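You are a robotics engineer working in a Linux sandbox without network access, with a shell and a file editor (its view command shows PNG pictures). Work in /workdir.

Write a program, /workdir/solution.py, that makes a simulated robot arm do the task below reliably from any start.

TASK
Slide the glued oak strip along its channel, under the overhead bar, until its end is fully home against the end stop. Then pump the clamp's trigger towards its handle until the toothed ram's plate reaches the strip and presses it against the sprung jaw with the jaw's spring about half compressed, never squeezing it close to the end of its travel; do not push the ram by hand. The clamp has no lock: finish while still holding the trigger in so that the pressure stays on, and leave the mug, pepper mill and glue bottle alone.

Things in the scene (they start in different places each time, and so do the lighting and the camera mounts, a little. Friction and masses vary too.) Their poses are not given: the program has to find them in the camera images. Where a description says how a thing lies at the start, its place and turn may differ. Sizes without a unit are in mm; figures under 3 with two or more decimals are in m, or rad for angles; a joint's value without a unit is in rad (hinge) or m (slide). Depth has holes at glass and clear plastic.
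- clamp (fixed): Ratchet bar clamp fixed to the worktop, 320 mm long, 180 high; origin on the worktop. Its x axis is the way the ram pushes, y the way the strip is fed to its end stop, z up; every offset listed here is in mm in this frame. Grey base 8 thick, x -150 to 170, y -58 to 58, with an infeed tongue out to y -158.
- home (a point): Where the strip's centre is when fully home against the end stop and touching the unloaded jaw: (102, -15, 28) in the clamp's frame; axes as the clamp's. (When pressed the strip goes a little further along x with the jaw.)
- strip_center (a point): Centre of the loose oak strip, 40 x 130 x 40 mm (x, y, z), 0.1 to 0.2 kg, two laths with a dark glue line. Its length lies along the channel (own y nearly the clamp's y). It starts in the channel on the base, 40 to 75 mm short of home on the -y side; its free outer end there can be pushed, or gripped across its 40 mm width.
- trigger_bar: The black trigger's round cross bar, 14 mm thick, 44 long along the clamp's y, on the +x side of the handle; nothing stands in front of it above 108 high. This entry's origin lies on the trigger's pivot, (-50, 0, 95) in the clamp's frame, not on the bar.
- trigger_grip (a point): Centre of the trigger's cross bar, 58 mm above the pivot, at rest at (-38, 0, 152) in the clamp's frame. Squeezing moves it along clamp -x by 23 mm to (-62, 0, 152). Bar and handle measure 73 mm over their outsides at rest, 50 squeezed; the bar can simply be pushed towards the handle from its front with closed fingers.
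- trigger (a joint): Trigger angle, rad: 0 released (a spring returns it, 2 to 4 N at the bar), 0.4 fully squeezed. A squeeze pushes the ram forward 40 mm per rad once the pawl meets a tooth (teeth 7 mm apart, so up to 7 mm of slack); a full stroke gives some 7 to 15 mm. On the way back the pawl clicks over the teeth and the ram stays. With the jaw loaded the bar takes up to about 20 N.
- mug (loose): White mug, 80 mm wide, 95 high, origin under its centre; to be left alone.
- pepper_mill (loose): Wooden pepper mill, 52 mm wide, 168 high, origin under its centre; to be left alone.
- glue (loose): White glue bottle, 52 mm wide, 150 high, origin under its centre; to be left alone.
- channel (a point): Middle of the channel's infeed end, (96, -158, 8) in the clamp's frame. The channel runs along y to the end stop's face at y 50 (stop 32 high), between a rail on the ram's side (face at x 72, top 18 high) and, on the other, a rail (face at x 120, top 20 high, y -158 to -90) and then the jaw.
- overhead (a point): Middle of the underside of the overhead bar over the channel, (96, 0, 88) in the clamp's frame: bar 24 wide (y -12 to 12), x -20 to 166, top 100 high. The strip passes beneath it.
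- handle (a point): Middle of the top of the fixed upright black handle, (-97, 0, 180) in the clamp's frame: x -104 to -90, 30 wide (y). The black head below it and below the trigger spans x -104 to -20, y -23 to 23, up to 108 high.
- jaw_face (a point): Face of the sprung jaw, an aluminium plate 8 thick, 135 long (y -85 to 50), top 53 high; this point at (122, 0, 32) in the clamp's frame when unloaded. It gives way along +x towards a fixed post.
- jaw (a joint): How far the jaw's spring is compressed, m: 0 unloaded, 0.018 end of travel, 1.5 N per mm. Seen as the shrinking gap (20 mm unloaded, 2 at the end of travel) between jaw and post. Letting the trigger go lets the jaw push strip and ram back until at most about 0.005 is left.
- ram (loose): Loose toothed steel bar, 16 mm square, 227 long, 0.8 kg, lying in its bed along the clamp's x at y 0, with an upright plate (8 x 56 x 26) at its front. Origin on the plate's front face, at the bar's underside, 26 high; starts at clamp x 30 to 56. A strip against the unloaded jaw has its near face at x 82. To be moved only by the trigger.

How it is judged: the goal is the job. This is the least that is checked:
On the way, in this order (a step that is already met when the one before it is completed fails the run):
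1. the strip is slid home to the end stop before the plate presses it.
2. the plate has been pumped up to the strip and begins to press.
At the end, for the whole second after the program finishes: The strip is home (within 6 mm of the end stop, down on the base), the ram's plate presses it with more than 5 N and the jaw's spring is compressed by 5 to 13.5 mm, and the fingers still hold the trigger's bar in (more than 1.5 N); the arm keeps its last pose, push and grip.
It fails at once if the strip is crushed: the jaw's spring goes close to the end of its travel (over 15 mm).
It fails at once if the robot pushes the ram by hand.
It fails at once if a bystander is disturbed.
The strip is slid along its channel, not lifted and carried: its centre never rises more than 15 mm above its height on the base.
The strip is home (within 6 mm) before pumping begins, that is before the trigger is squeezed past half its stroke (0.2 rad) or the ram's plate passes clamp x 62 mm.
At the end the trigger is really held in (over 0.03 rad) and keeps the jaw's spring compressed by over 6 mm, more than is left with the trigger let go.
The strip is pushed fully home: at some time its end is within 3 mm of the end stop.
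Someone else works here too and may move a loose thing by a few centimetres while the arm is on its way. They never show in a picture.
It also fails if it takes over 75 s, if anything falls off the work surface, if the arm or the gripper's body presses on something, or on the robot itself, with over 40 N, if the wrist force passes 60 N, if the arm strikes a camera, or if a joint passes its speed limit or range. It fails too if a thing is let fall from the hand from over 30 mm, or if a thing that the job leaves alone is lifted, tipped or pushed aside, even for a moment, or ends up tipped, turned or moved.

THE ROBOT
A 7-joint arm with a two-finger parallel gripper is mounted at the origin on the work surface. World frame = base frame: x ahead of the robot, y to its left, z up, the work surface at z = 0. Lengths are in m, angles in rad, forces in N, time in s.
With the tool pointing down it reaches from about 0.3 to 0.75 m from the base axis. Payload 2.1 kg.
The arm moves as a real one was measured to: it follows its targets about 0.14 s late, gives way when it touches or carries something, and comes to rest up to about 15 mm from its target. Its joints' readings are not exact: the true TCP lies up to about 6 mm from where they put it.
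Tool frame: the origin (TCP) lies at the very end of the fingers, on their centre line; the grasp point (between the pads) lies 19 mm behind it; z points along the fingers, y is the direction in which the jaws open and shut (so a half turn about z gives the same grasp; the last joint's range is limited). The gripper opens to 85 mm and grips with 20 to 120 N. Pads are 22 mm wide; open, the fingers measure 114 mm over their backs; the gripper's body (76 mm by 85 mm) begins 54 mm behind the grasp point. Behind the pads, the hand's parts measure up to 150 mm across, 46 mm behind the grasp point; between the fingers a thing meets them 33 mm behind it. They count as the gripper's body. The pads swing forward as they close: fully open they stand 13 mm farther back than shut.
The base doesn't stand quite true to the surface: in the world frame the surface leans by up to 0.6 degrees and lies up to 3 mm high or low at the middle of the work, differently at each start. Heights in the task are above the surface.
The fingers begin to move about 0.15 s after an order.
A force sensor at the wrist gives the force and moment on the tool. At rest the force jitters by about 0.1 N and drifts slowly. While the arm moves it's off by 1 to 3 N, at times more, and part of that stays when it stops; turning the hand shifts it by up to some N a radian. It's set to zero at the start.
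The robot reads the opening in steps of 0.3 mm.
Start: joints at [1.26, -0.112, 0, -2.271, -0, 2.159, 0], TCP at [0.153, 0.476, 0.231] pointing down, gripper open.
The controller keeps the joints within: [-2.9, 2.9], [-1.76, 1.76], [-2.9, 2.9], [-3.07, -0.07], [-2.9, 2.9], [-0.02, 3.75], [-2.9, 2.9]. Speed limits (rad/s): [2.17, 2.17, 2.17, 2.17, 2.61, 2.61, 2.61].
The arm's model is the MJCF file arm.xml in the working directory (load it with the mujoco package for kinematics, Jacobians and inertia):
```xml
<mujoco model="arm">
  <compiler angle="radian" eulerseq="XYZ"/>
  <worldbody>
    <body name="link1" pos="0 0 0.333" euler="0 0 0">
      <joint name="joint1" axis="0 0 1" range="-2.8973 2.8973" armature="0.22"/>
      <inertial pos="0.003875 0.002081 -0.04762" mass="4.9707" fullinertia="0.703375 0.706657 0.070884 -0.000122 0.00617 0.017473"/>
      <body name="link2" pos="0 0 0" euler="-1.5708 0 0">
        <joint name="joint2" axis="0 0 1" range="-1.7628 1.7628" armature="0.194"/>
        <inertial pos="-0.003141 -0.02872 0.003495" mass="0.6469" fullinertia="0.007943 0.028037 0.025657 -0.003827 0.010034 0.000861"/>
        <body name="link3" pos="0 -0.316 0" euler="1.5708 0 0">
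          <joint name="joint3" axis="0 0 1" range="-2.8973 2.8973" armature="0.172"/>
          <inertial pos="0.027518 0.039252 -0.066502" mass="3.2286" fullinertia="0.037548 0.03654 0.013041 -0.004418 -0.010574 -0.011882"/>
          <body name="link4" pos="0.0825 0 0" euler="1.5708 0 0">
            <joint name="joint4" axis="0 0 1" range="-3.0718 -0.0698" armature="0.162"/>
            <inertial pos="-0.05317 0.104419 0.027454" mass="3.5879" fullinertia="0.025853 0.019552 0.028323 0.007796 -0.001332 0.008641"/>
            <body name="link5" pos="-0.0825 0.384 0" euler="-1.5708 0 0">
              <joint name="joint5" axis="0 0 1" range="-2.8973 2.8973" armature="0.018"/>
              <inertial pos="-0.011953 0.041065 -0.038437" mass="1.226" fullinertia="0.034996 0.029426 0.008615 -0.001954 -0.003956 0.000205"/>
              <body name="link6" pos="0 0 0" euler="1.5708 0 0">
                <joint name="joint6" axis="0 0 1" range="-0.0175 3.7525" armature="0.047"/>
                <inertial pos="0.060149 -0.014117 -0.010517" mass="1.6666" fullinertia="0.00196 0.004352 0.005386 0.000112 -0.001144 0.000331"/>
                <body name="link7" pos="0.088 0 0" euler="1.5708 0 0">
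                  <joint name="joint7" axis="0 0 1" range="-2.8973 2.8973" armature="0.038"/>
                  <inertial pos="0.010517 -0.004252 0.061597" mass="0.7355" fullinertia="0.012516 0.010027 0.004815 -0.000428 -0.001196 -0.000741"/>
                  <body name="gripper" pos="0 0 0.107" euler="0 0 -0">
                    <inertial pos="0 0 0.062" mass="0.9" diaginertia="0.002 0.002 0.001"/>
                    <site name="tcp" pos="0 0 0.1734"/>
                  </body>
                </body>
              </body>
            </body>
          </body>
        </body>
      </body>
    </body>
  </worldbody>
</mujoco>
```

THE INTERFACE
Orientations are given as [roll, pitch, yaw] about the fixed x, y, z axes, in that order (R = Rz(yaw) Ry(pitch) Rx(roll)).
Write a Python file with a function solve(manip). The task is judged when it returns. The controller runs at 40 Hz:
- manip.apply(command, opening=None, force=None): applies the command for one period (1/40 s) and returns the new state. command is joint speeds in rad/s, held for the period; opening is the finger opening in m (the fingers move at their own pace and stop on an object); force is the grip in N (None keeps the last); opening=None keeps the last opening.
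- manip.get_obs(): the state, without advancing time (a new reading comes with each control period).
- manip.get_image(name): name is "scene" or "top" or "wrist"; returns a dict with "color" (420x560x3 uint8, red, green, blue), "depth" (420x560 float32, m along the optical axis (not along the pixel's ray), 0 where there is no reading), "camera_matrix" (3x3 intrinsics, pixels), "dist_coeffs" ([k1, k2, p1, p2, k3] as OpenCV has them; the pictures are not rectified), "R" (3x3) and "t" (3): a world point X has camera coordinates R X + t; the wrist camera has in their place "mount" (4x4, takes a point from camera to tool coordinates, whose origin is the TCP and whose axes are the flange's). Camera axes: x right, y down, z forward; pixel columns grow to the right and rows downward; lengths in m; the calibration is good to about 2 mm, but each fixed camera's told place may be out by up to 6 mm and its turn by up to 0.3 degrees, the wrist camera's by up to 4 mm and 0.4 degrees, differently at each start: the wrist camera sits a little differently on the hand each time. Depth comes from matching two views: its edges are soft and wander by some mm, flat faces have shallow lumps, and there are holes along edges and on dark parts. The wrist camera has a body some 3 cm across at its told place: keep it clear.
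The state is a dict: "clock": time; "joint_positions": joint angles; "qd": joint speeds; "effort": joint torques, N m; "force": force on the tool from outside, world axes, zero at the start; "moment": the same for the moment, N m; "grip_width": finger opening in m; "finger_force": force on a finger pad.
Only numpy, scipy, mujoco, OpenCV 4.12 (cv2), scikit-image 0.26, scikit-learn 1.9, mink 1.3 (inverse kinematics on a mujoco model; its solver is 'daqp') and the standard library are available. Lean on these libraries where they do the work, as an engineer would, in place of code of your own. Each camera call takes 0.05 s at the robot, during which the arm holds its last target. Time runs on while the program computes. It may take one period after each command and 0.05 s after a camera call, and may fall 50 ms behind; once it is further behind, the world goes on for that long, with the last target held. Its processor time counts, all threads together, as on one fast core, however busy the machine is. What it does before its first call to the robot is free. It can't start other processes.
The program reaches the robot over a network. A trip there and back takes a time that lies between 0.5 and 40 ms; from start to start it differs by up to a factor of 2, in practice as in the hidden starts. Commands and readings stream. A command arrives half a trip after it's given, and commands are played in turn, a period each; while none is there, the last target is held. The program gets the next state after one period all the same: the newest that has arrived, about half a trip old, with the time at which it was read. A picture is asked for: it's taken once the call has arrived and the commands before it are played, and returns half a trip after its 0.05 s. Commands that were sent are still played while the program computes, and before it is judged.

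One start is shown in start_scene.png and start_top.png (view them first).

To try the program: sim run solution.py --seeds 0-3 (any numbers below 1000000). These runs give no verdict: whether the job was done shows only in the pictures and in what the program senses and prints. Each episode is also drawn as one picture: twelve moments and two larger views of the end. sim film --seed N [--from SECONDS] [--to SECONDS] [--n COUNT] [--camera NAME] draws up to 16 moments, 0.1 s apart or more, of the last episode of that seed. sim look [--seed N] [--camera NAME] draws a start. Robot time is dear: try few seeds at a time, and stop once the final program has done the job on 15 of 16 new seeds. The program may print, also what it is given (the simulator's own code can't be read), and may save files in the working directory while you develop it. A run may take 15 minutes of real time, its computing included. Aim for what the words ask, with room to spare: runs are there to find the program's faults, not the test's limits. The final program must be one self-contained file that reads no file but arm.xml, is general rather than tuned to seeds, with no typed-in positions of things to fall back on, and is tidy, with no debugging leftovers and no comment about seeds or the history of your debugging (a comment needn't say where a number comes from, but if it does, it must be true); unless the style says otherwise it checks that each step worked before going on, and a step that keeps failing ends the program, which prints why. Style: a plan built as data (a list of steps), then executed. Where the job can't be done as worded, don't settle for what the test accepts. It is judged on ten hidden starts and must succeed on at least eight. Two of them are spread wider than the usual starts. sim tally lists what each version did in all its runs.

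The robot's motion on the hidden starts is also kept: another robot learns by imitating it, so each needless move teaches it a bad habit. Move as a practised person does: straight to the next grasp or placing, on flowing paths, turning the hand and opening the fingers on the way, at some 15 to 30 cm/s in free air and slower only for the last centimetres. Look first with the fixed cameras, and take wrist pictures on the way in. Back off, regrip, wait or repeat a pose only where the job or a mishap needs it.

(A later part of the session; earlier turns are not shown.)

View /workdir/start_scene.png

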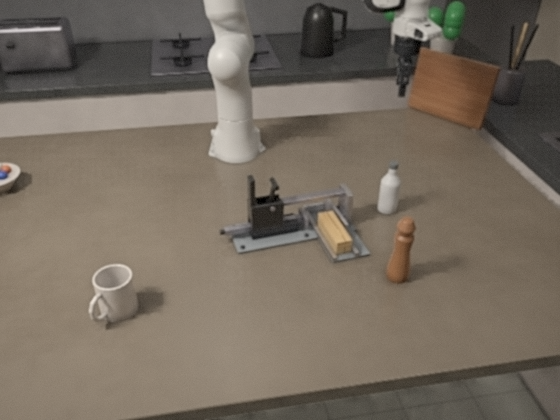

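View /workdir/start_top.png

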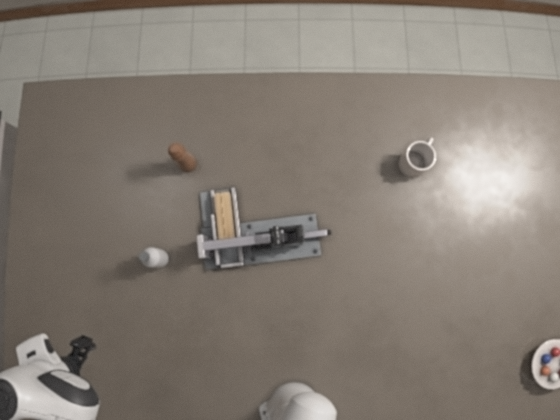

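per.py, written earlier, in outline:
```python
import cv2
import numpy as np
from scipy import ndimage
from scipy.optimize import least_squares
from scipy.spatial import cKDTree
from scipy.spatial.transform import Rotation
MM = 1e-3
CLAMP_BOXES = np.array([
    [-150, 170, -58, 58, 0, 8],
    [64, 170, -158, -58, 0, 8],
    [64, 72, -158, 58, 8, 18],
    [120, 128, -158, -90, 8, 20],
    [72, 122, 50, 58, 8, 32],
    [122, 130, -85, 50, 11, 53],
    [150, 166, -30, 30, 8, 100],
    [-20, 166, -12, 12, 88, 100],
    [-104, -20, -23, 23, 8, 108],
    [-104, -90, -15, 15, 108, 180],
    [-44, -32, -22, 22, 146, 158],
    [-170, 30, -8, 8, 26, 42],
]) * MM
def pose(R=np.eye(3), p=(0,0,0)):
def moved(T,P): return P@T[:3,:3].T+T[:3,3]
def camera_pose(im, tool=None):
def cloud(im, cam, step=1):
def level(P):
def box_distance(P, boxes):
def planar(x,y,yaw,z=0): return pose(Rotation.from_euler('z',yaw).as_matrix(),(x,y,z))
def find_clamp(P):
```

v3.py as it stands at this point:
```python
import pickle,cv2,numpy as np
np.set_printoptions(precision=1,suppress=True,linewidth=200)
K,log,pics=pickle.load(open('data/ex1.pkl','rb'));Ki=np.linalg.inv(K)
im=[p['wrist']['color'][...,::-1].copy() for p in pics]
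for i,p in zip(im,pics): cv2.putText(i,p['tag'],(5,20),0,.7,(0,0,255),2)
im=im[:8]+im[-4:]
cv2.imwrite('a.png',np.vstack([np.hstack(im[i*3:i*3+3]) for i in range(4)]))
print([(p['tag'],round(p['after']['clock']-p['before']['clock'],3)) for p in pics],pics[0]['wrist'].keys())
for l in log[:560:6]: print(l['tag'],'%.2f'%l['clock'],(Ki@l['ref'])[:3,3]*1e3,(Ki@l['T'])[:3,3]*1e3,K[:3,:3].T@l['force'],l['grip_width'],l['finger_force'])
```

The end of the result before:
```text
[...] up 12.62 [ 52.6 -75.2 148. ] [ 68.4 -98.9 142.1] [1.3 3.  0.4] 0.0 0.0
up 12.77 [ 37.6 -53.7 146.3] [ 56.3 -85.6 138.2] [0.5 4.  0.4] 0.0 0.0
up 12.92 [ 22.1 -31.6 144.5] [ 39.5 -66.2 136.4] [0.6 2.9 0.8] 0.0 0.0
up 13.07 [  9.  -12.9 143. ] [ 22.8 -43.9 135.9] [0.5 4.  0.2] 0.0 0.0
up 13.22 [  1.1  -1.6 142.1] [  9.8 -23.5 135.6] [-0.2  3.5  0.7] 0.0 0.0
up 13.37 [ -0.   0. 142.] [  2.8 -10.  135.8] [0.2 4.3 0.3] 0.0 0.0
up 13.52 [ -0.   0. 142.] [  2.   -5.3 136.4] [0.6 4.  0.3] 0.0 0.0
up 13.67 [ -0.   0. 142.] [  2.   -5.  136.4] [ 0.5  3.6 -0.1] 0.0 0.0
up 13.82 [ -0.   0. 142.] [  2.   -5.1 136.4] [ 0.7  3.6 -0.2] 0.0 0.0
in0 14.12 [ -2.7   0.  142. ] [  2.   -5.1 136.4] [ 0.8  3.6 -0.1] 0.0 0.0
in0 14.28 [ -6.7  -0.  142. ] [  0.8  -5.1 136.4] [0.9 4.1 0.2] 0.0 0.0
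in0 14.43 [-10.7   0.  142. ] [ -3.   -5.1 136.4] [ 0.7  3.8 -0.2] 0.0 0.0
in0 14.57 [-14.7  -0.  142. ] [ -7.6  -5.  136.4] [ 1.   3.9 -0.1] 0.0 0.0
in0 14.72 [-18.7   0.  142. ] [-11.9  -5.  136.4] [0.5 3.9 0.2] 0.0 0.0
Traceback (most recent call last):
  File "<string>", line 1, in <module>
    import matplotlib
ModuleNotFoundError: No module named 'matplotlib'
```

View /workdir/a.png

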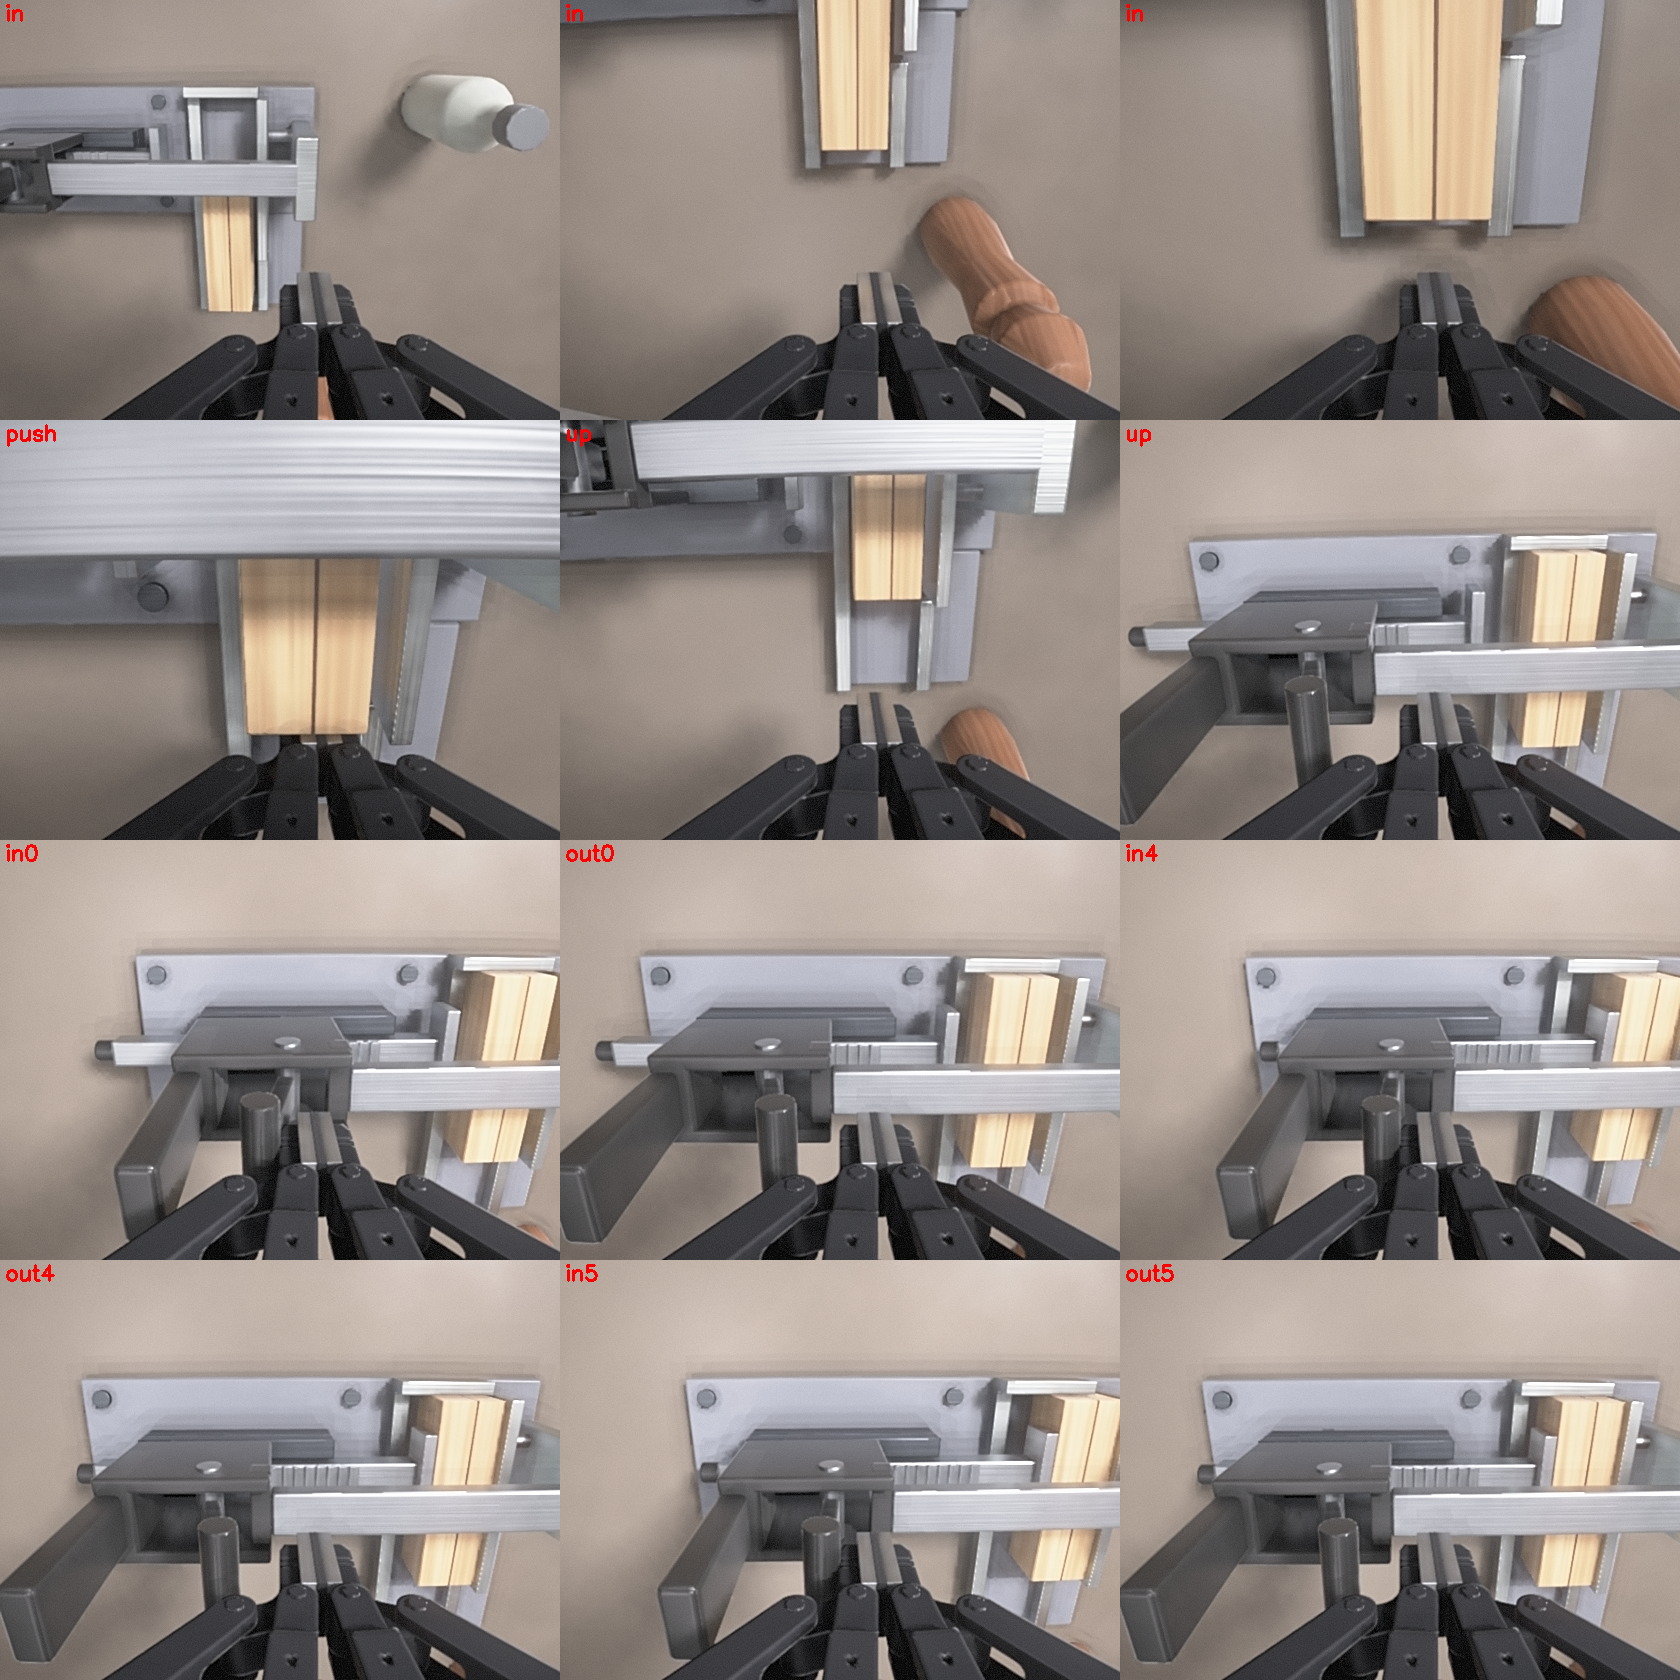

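```bash
cd /workdir; cat > plot.py <<'E'
import cv2,numpy as np
COL=[(255,0,0),(0,150,0),(0,0,255),(200,0,200),(0,160,200),(100,100,0),(0,0,0),(120,120,120),(0,100,255)]
def plot(series,xr,yr,w=900,h=500,dx=5,dy=2,title=''):
    im=np.full((h,w,3),255,np.uint8)
    f=lambda x,y:(int((x-xr[0])/(xr[1]-xr[0])*w),int(h-(y-yr[0])/(yr[1]-yr[0])*h))
    for x in np.arange(np.ceil(xr[0]/dx)*dx,xr[1],dx): cv2.line(im,f(x,yr[0]),f(x,yr[1]),(225,)*3);cv2.putText(im,'%g'%x,(f(x,0)[0],h-4),0,.4,0)
    for y in np.arange(np.ceil(yr[0]/dy)*dy,yr[1],dy): cv2.line(im,f(xr[0],y),f(xr[1],y),(225,)*3);cv2.putText(im,'%g'%y,(2,f(0,y)[1]),0,.4,0)
    for k,(x,y) in enumerate(series):
        if len(x): cv2.polylines(im,[np.array([f(a,b) for a,b in zip(x,y)],np.int32)],False,COL[k%9],1,cv2.LINE_AA)
    cv2.putText(im,title,(60,20),0,.6,0)
    return im
E
cat > v4.py <<'E'
import pickle,cv2,numpy as np
from plot import plot
np.set_printoptions(precision=1,suppress=True,linewidth=200)
K,log,pics=pickle.load(open('data/ex1.pkl','rb'));Ki=np.linalg.inv(K)
X=np.array([(Ki@l['T'])[:3,3]*1e3 for l in log]);Rf=np.array([(Ki@l['ref'])[:3,3]*1e3 for l in log]);F=np.array([K[:3,:3].T@l['force'] for l in log]);ff=np.array([l['finger_force'] for l in log]);tag=np.array([l['tag'] for l in log]);t=np.array([l['clock'] for l in log])
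S=[(tag==f'in{k}')|(tag==f'out{k}') for k in range(6)]
a=plot([(X[s,0],F[s,0]) for s in S],(-50,-5),(-1,22));b=plot([(X[s,0],ff[s]*2) for s in S],(-50,-5),(-1,22))
c=plot([(t,X[:,0]),(t,Rf[:,0]),(t,X[:,2]-142),(t,X[:,1]),(t,F[:,2]),(t,F[:,1])],(13,40),(-85,12),w=1800,dx=1,dy=10)
cv2.imwrite('a.png',np.vstack([np.hstack([a,b]),c]))
for l in log[-130::4]: print(l['tag'],'%.2f'%l['clock'],(Ki@l['ref'])[:3,3]*1e3,(Ki@l['T'])[:3,3]*1e3,K[:3,:3].T@l['force'],l['moment'],l['grip_width'],l['finger_force'])
E
python v4.py
```

View /workdir/a.png

```text
in5 35.06 [-26.6  -0.  142. ] [-16.9  -1.8 141. ] [ 0.5  3.7 -0.1] [-0.   0.1 -0. ] 0.0 0.0
in5 35.16 [-30.1  -0.  142. ] [-19.5  -1.7 141. ] [0.2 4.1 0.2] [ 0.   0.1 -0. ] 0.0 0.0
in5 35.26 [-33.6   0.  142. ] [-22.4  -1.6 141. ] [ 0.8  3.9 -0.1] [ 0.2  0.1 -0. ] -0.0 0.5409051664173603
in5 35.36 [-37.1   0.  142. ] [-23.6  -1.6 141. ] [4.9 4.7 3.6] [ 1.1  0.5 -0. ] -0.0 2.3356352001428604
in5 35.46 [-40.6   0.  142. ] [-23.7  -1.6 141. ] [5.3 4.9 4.1] [ 1.1  0.5 -0. ] -0.0 2.464921250939369
in5 35.56 [-44.1   0.  142. ] [-24.   -1.6 141.1] [7.  5.4 5.1] [ 1.5  0.8 -0. ] -0.0 3.3163102716207504
in5 35.66 [-47.6   0.  142. ] [-24.9  -1.7 141.3] [8.2 6.2 5.6] [ 1.8  1.1 -0. ] -0.0 3.876696825027466
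in5 35.76 [-51.1  -0.  142. ] [-26.4  -1.7 141.7] [9.3 7.1 6.3] [ 2.   1.4 -0.1] -0.0 4.523867815732956
in5 35.86 [-54.6  -0.  142. ] [-27.8  -1.7 142. ] [11.   7.2  6.5] [ 2.3  1.5 -0. ] -0.0 5.181362628936768
in5 35.96 [-58.1  -0.  142. ] [-28.9  -1.7 142.3] [11.6  7.3  7.1] [ 2.6  1.5 -0.1] -0.0 5.680352747440338
in5 36.06 [-61.6  -0.  142. ] [-30.1  -1.7 142.5] [12.6  7.2  6.8] [ 2.9  1.6 -0.1] -0.0 6.237598210573196
in5 36.16 [-65.1   0.  142. ] [-31.4  -1.7 142.7] [14.   7.3  6.7] [ 3.1  1.6 -0.1] -0.0 6.761543154716492
in5 36.26 [-68.6   0.  142. ] [-32.8  -1.7 143. ] [15.1  7.2  7.3] [ 3.4  1.7 -0.1] -0.0 7.272365838289261
in5 36.36 [-72.1   0.  142. ] [-34.2  -1.7 143.2] [15.6  6.9  7.5] [ 3.6  1.7 -0.1] -0.0 7.727608680725098
in5 36.46 [-75.6   0.  142. ] [-35.5  -1.6 143.3] [16.2  6.8  7.6] [ 3.9  1.7 -0.1] -0.0 8.143267035484314
in5 36.56 [-79.1   0.  142. ] [-36.9  -1.6 143.5] [17.4  6.7  7.1] [ 4.1  1.8 -0.1] -0.0 8.586131930351257
in5 36.66 [-80.   0. 142.] [-38.2  -1.6 143.6] [17.7  6.8  7.3] [ 4.2  1.8 -0.1] -0.0 8.903509676456451
in5 36.76 [-80.   0. 142.] [-38.9  -1.6 143.7] [17.9  6.6  7.3] [ 4.3  1.8 -0.1] -0.0 9.008939266204834
in5 36.86 [-80.   0. 142.] [-38.8  -1.6 143.7] [17.5  6.7  7.1] [ 4.2  1.7 -0.1] -0.0 8.7221959233284
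in5 36.96 [-80.   0. 142.] [-38.8  -1.6 143.7] [17.5  6.6  7.3] [ 4.2  1.7 -0.1] -0.0 8.76623421907425
in5 37.06 [-80.   0. 142.] [-38.8  -1.6 143.7] [17.5  6.7  7.3] [ 4.2  1.7 -0.1] -0.0 8.777153491973877
out5 37.32 [-78.3   0.  142. ] [-38.8  -1.6 143.7] [17.4  6.7  7.2] [ 4.1  1.8 -0.1] -0.0 8.698634505271912
out5 37.42 [-71.4   0.  142. ] [-38.5  -1.6 143.7] [15.5  6.5  6.7] [ 3.6  1.6 -0.1] -0.0 7.6826101541519165
out5 37.52 [-60.9   0.  142. ] [-38.   -1.6 143.7] [12.1  6.4  6.1] [ 2.8  1.5 -0.1] -0.0 6.0751765966415405
out5 37.62 [-48.3   0.  142. ] [-36.9  -1.6 143.7] [9.7 6.1 4.7] [ 2.2  1.3 -0.1] -0.0 4.897112846374512
out5 37.72 [-35.3   0.  142. ] [-33.   -1.4 143.4] [6.9 4.1 0.5] [ 1.6  0.6 -0. ] -0.0 3.3856523036956787
out5 37.82 [-23.5   0.  142. ] [-26.7  -1.2 142.4] [ 2.7  3.  -1.4] [ 0.6 -0.1 -0. ] -0.0 1.0451218485832214
out5 37.92 [-14.6   0.  142. ] [-20.4  -1.  141.5] [ 0.4  3.9 -0.2] [-0.   0.1 -0. ] -0.0 0.0
out5 38.02 [-10.2   0.  142. ] [-14.6  -1.2 141.5] [0.5 4.  0.1] [ 0.  0. -0.] 0.0 0.0
out5 38.12 [-10.   0. 142.] [ -9.4  -1.3 141.5] [1.1 4.3 0.4] [0.  0.1 0. ] 0.0 0.0
out5 38.22 [-10.   0. 142.] [ -6.9  -1.4 141.5] [ 0.6  3.6 -0.2] [ 0.   0.1 -0. ] 0.0 0.0
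out5 38.32 [-10.   0. 142.] [ -6.8  -1.4 141.5] [ 0.2  3.8 -0. ] [ 0.   0.1 -0. ] 0.0 0.0
out5 38.42 [-10.   0. 142.] [ -7.5  -1.4 141.5] [0.1 3.6 0. ] [-0.   0.1 -0. ] 0.0 0.0
```

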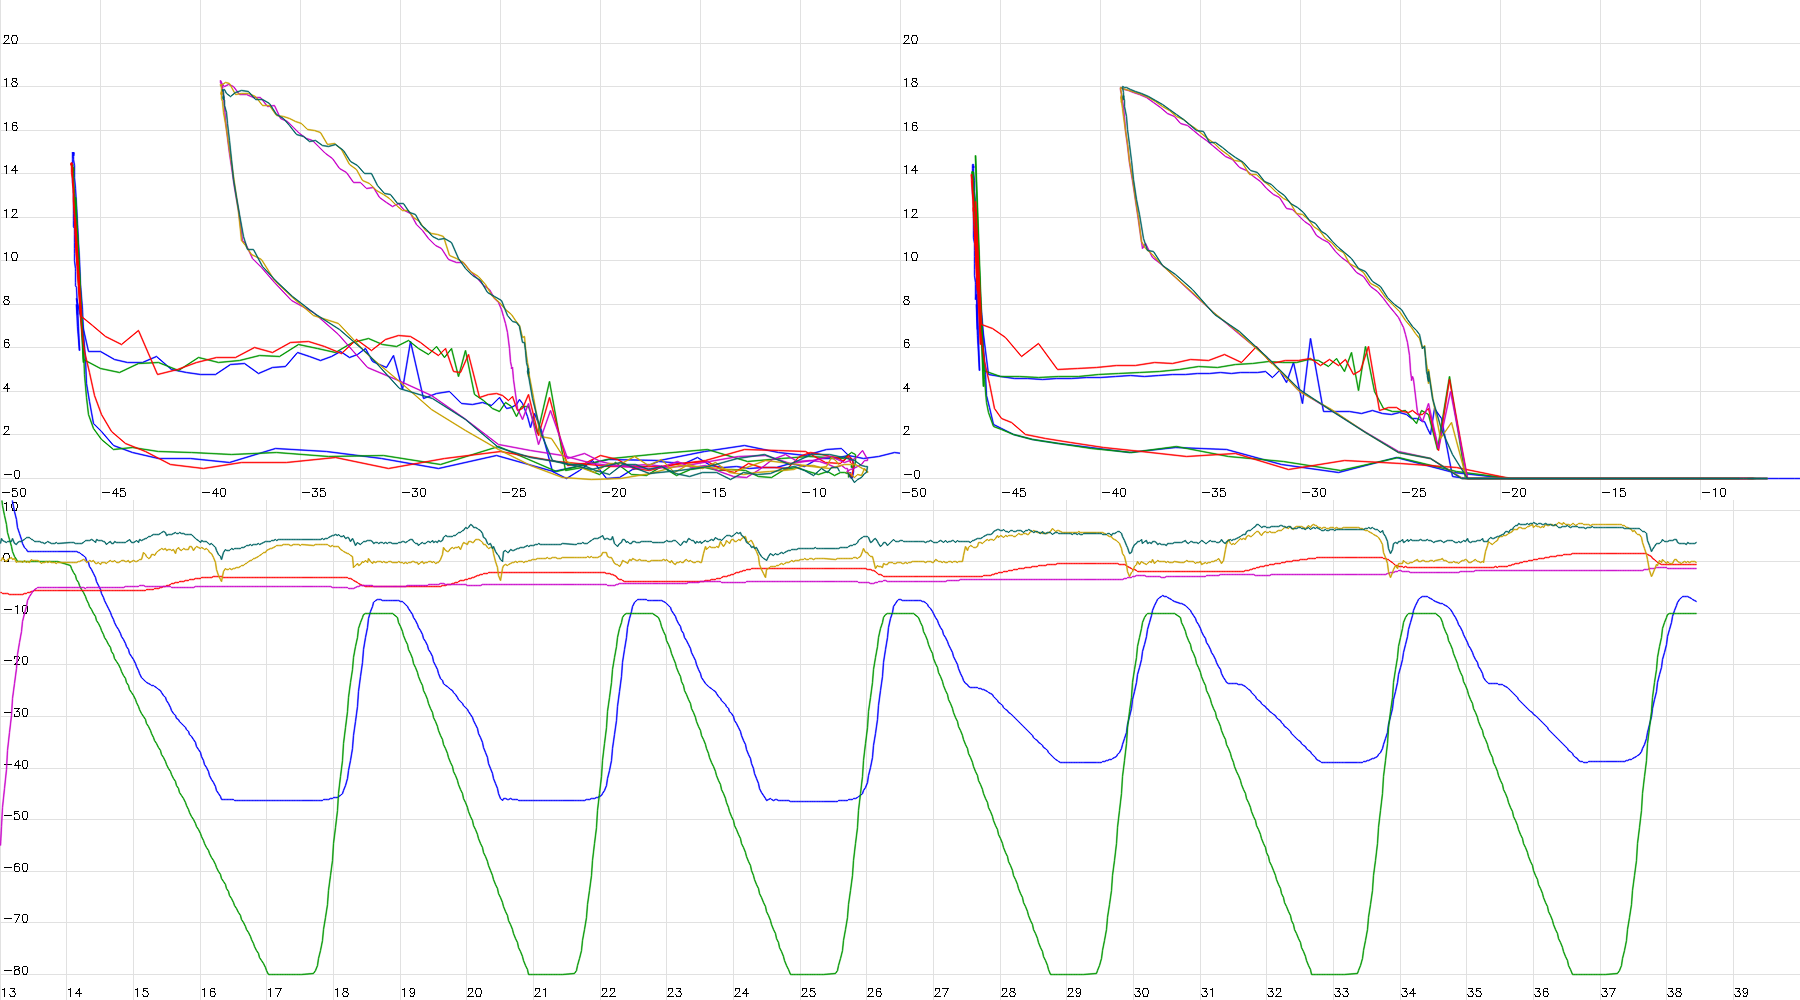

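```bash
cd /workdir; cat > v5.py <<'E'
import pickle,cv2,numpy as np,time
from per import *
np.set_printoptions(precision=1,suppress=True,linewidth=200)
K,log,pics=pickle.load(open('data/ex1.pkl','rb'));Ki=np.linalg.inv(K)
B=np.vstack([CLAMP_BOXES[:-2],[-1,1,-1,1,-1,0]])
def T6(x): return pose(Rotation.from_rotvec(x[3:]).as_matrix(),x[:3])
out=[]
for k,p in enumerate(pics):
    im=p['wrist']; cam=Ki@camera_pose(im,p['T'])
    P,C=cloud(im,cam,4)
    Q=moved(np.linalg.inv(Ki@p['T']),P)
    m=((Q[:,2]>.01)|(abs(Q[:,0])>.04))&(P[:,0]>-.17)&(P[:,0]<.19)&(P[:,1]>-.17)&(P[:,1]<.08)&~((abs(P[:,0]-.1)<.035)&(abs(P[:,2]-.04)<.02))
    P=P[m]; P=P[box_distance(P,B)<.012]
    f=least_squares(lambda x:box_distance(moved(T6(x),P),B),np.zeros(6),loss='cauchy',f_scale=.0015,x_scale=[1,1,1,10,10,10])
    cam=T6(f.x)@cam
    g=np.stack(np.meshgrid(np.arange(70,135,.25),np.arange(45,-160,-.5)),-1);g=np.dstack([g,np.full(g.shape[:2],48)])*1e-3
    def proj(X):
        return cv2.projectPoints(moved(np.linalg.inv(cam),X.reshape(-1,3)),np.zeros(3),np.zeros(3),im['camera_matrix'],im['dist_coeffs'])[0].reshape(*X.shape[:-1],2).astype(np.float32)
    o=cv2.remap(im['color'],proj(g),None,cv2.INTER_LINEAR)
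    r=o[...,0].astype(float); d=cv2.blur(r,(17,1))-r
    gl=[70+.25*(60+np.argmax(d[a:b,60:190].mean(0))) for a,b in((20,40),(200,240))]
    print(p['tag'],f.x[:3]*1e3,np.degrees(f.x[3:])*10,'res %.2f'%(np.median(abs(f.fun))*1e3),gl, (Ki@p['T'])[:3,3]*1e3)
    if k in(0,5,6,14):
        v=cv2.resize(im['color'][...,::-1],None,fx=1.6,fy=1.6)
        for b in CLAMP_BOXES[:-1]:
            c=np.array([[b[0],b[2],b[5]],[b[1],b[2],b[5]],[b[1],b[3],b[5]],[b[0],b[3],b[5]]])
            cv2.polylines(v,[((proj(c)+.5)*1.6-.5).round().astype(np.int32)],True,(0,0,255))
        dd=cv2.resize(cv2.applyColorMap(np.clip((im['depth']-.1)/.3*255,0,255).astype(np.uint8),cv2.COLORMAP_TURBO),None,fx=1.6,fy=1.6)
        out.append(v if k!=6 else dd)
cv2.imwrite('a.png',np.vstack([np.hstack(out[:2]),np.hstack(out[2:])]))
E
python v5.py
```

View /workdir/a.png

```text
in [ 8.2  4.4 -8.4] [ 0.4 -0.4 -2.7] res 0.60 [np.float64(111.25), np.float64(98.75)] [149.6 -17.  222. ]
in [ 8.1  3.2 -7.5] [ 1.  -0.9  1.9] res 0.51 [np.float64(85.0), np.float64(98.5)] [  96.4 -182.4  146.9]
in [ 9.7  4.9 -7.7] [ 0.6 -0.7 -7.7] res 0.45 [np.float64(85.0), np.float64(85.0)] [  95.5 -182.4   27. ]
push [ 6.8  3.  -7.8] [-0.8 -0.6 -9.8] res 0.42 [np.float64(85.0), np.float64(96.25)] [ 95.4 -91.9  28.7]
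up [  8.5   3.  -11.4] [ 0.6 -0.2 -8.6] res 0.39 [np.float64(85.0), np.float64(96.25)] [  74.  -106.2  143.8]
up [ 7.6  3.4 -7.9] [ 0.5 -1.2 -4.8] res 0.54 [np.float64(96.5), np.float64(96.5)] [  2.   -5.1 136.4]
in0 [ 9.3  2.9 -7.6] [-0.1 -1.9 -5.9] res 0.54 [np.float64(97.25), np.float64(116.0)] [-46.3  -4.8 139. ]
out0 [ 7.7  3.5 -7.8] [ 0.3 -1.4 -5. ] res 0.53 [np.float64(96.5), np.float64(96.75)] [ -7.6  -4.7 137.3]
in1 [ 9.6  3.1 -7.7] [-0.1 -1.7 -4.7] res 0.53 [np.float64(97.5), np.float64(97.75)] [-46.3  -4.3 139.9]
out1 [ 7.7  3.5 -7.8] [ 0.2 -1.3 -4.4] res 0.55 [np.float64(96.5), np.float64(96.75)] [ -7.4  -4.3 138.3]
in2 [ 9.5  3.1 -7.7] [-0.  -1.9 -4.4] res 0.55 [np.float64(107.5), np.float64(107.5)] [-46.4  -3.8 140.7]
out2 [ 7.7  3.5 -7.9] [ 0.3 -1.4 -4.7] res 0.55 [np.float64(105.0), np.float64(105.0)] [ -7.5  -3.9 139.1]
in3 [ 9.2  3.3 -7.7] [ 0.4 -2.2 -4.6] res 0.54 [np.float64(115.25), np.float64(115.25)] [-38.9  -3.4 141.6]
out3 [ 7.8  3.3 -7.9] [ 0.2 -1.4 -4.4] res 0.53 [np.float64(104.0), np.float64(104.25)] [ -8.   -2.9 140.1]
in4 [ 9.1  3.2 -7.6] [ 0.1 -2.  -4.3] res 0.52 [np.float64(115.0), np.float64(115.25)] [-38.9  -2.5 142.8]
out4 [ 8.   3.3 -7.8] [ 0.2 -1.4 -3.9] res 0.54 [np.float64(104.25), np.float64(104.5)] [ -7.9  -2.1 141. ]
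in5 [ 9.7  3.1 -7.6] [ 0.1 -2.2 -5.2] res 0.55 [np.float64(115.5), np.float64(115.5)] [-38.8  -1.6 143.7]
out5 [ 7.8  3.5 -7.9] [ 0.3 -1.4 -4.5] res 0.53 [np.float64(104.0), np.float64(104.25)] [ -7.9  -1.4 141.5]
```

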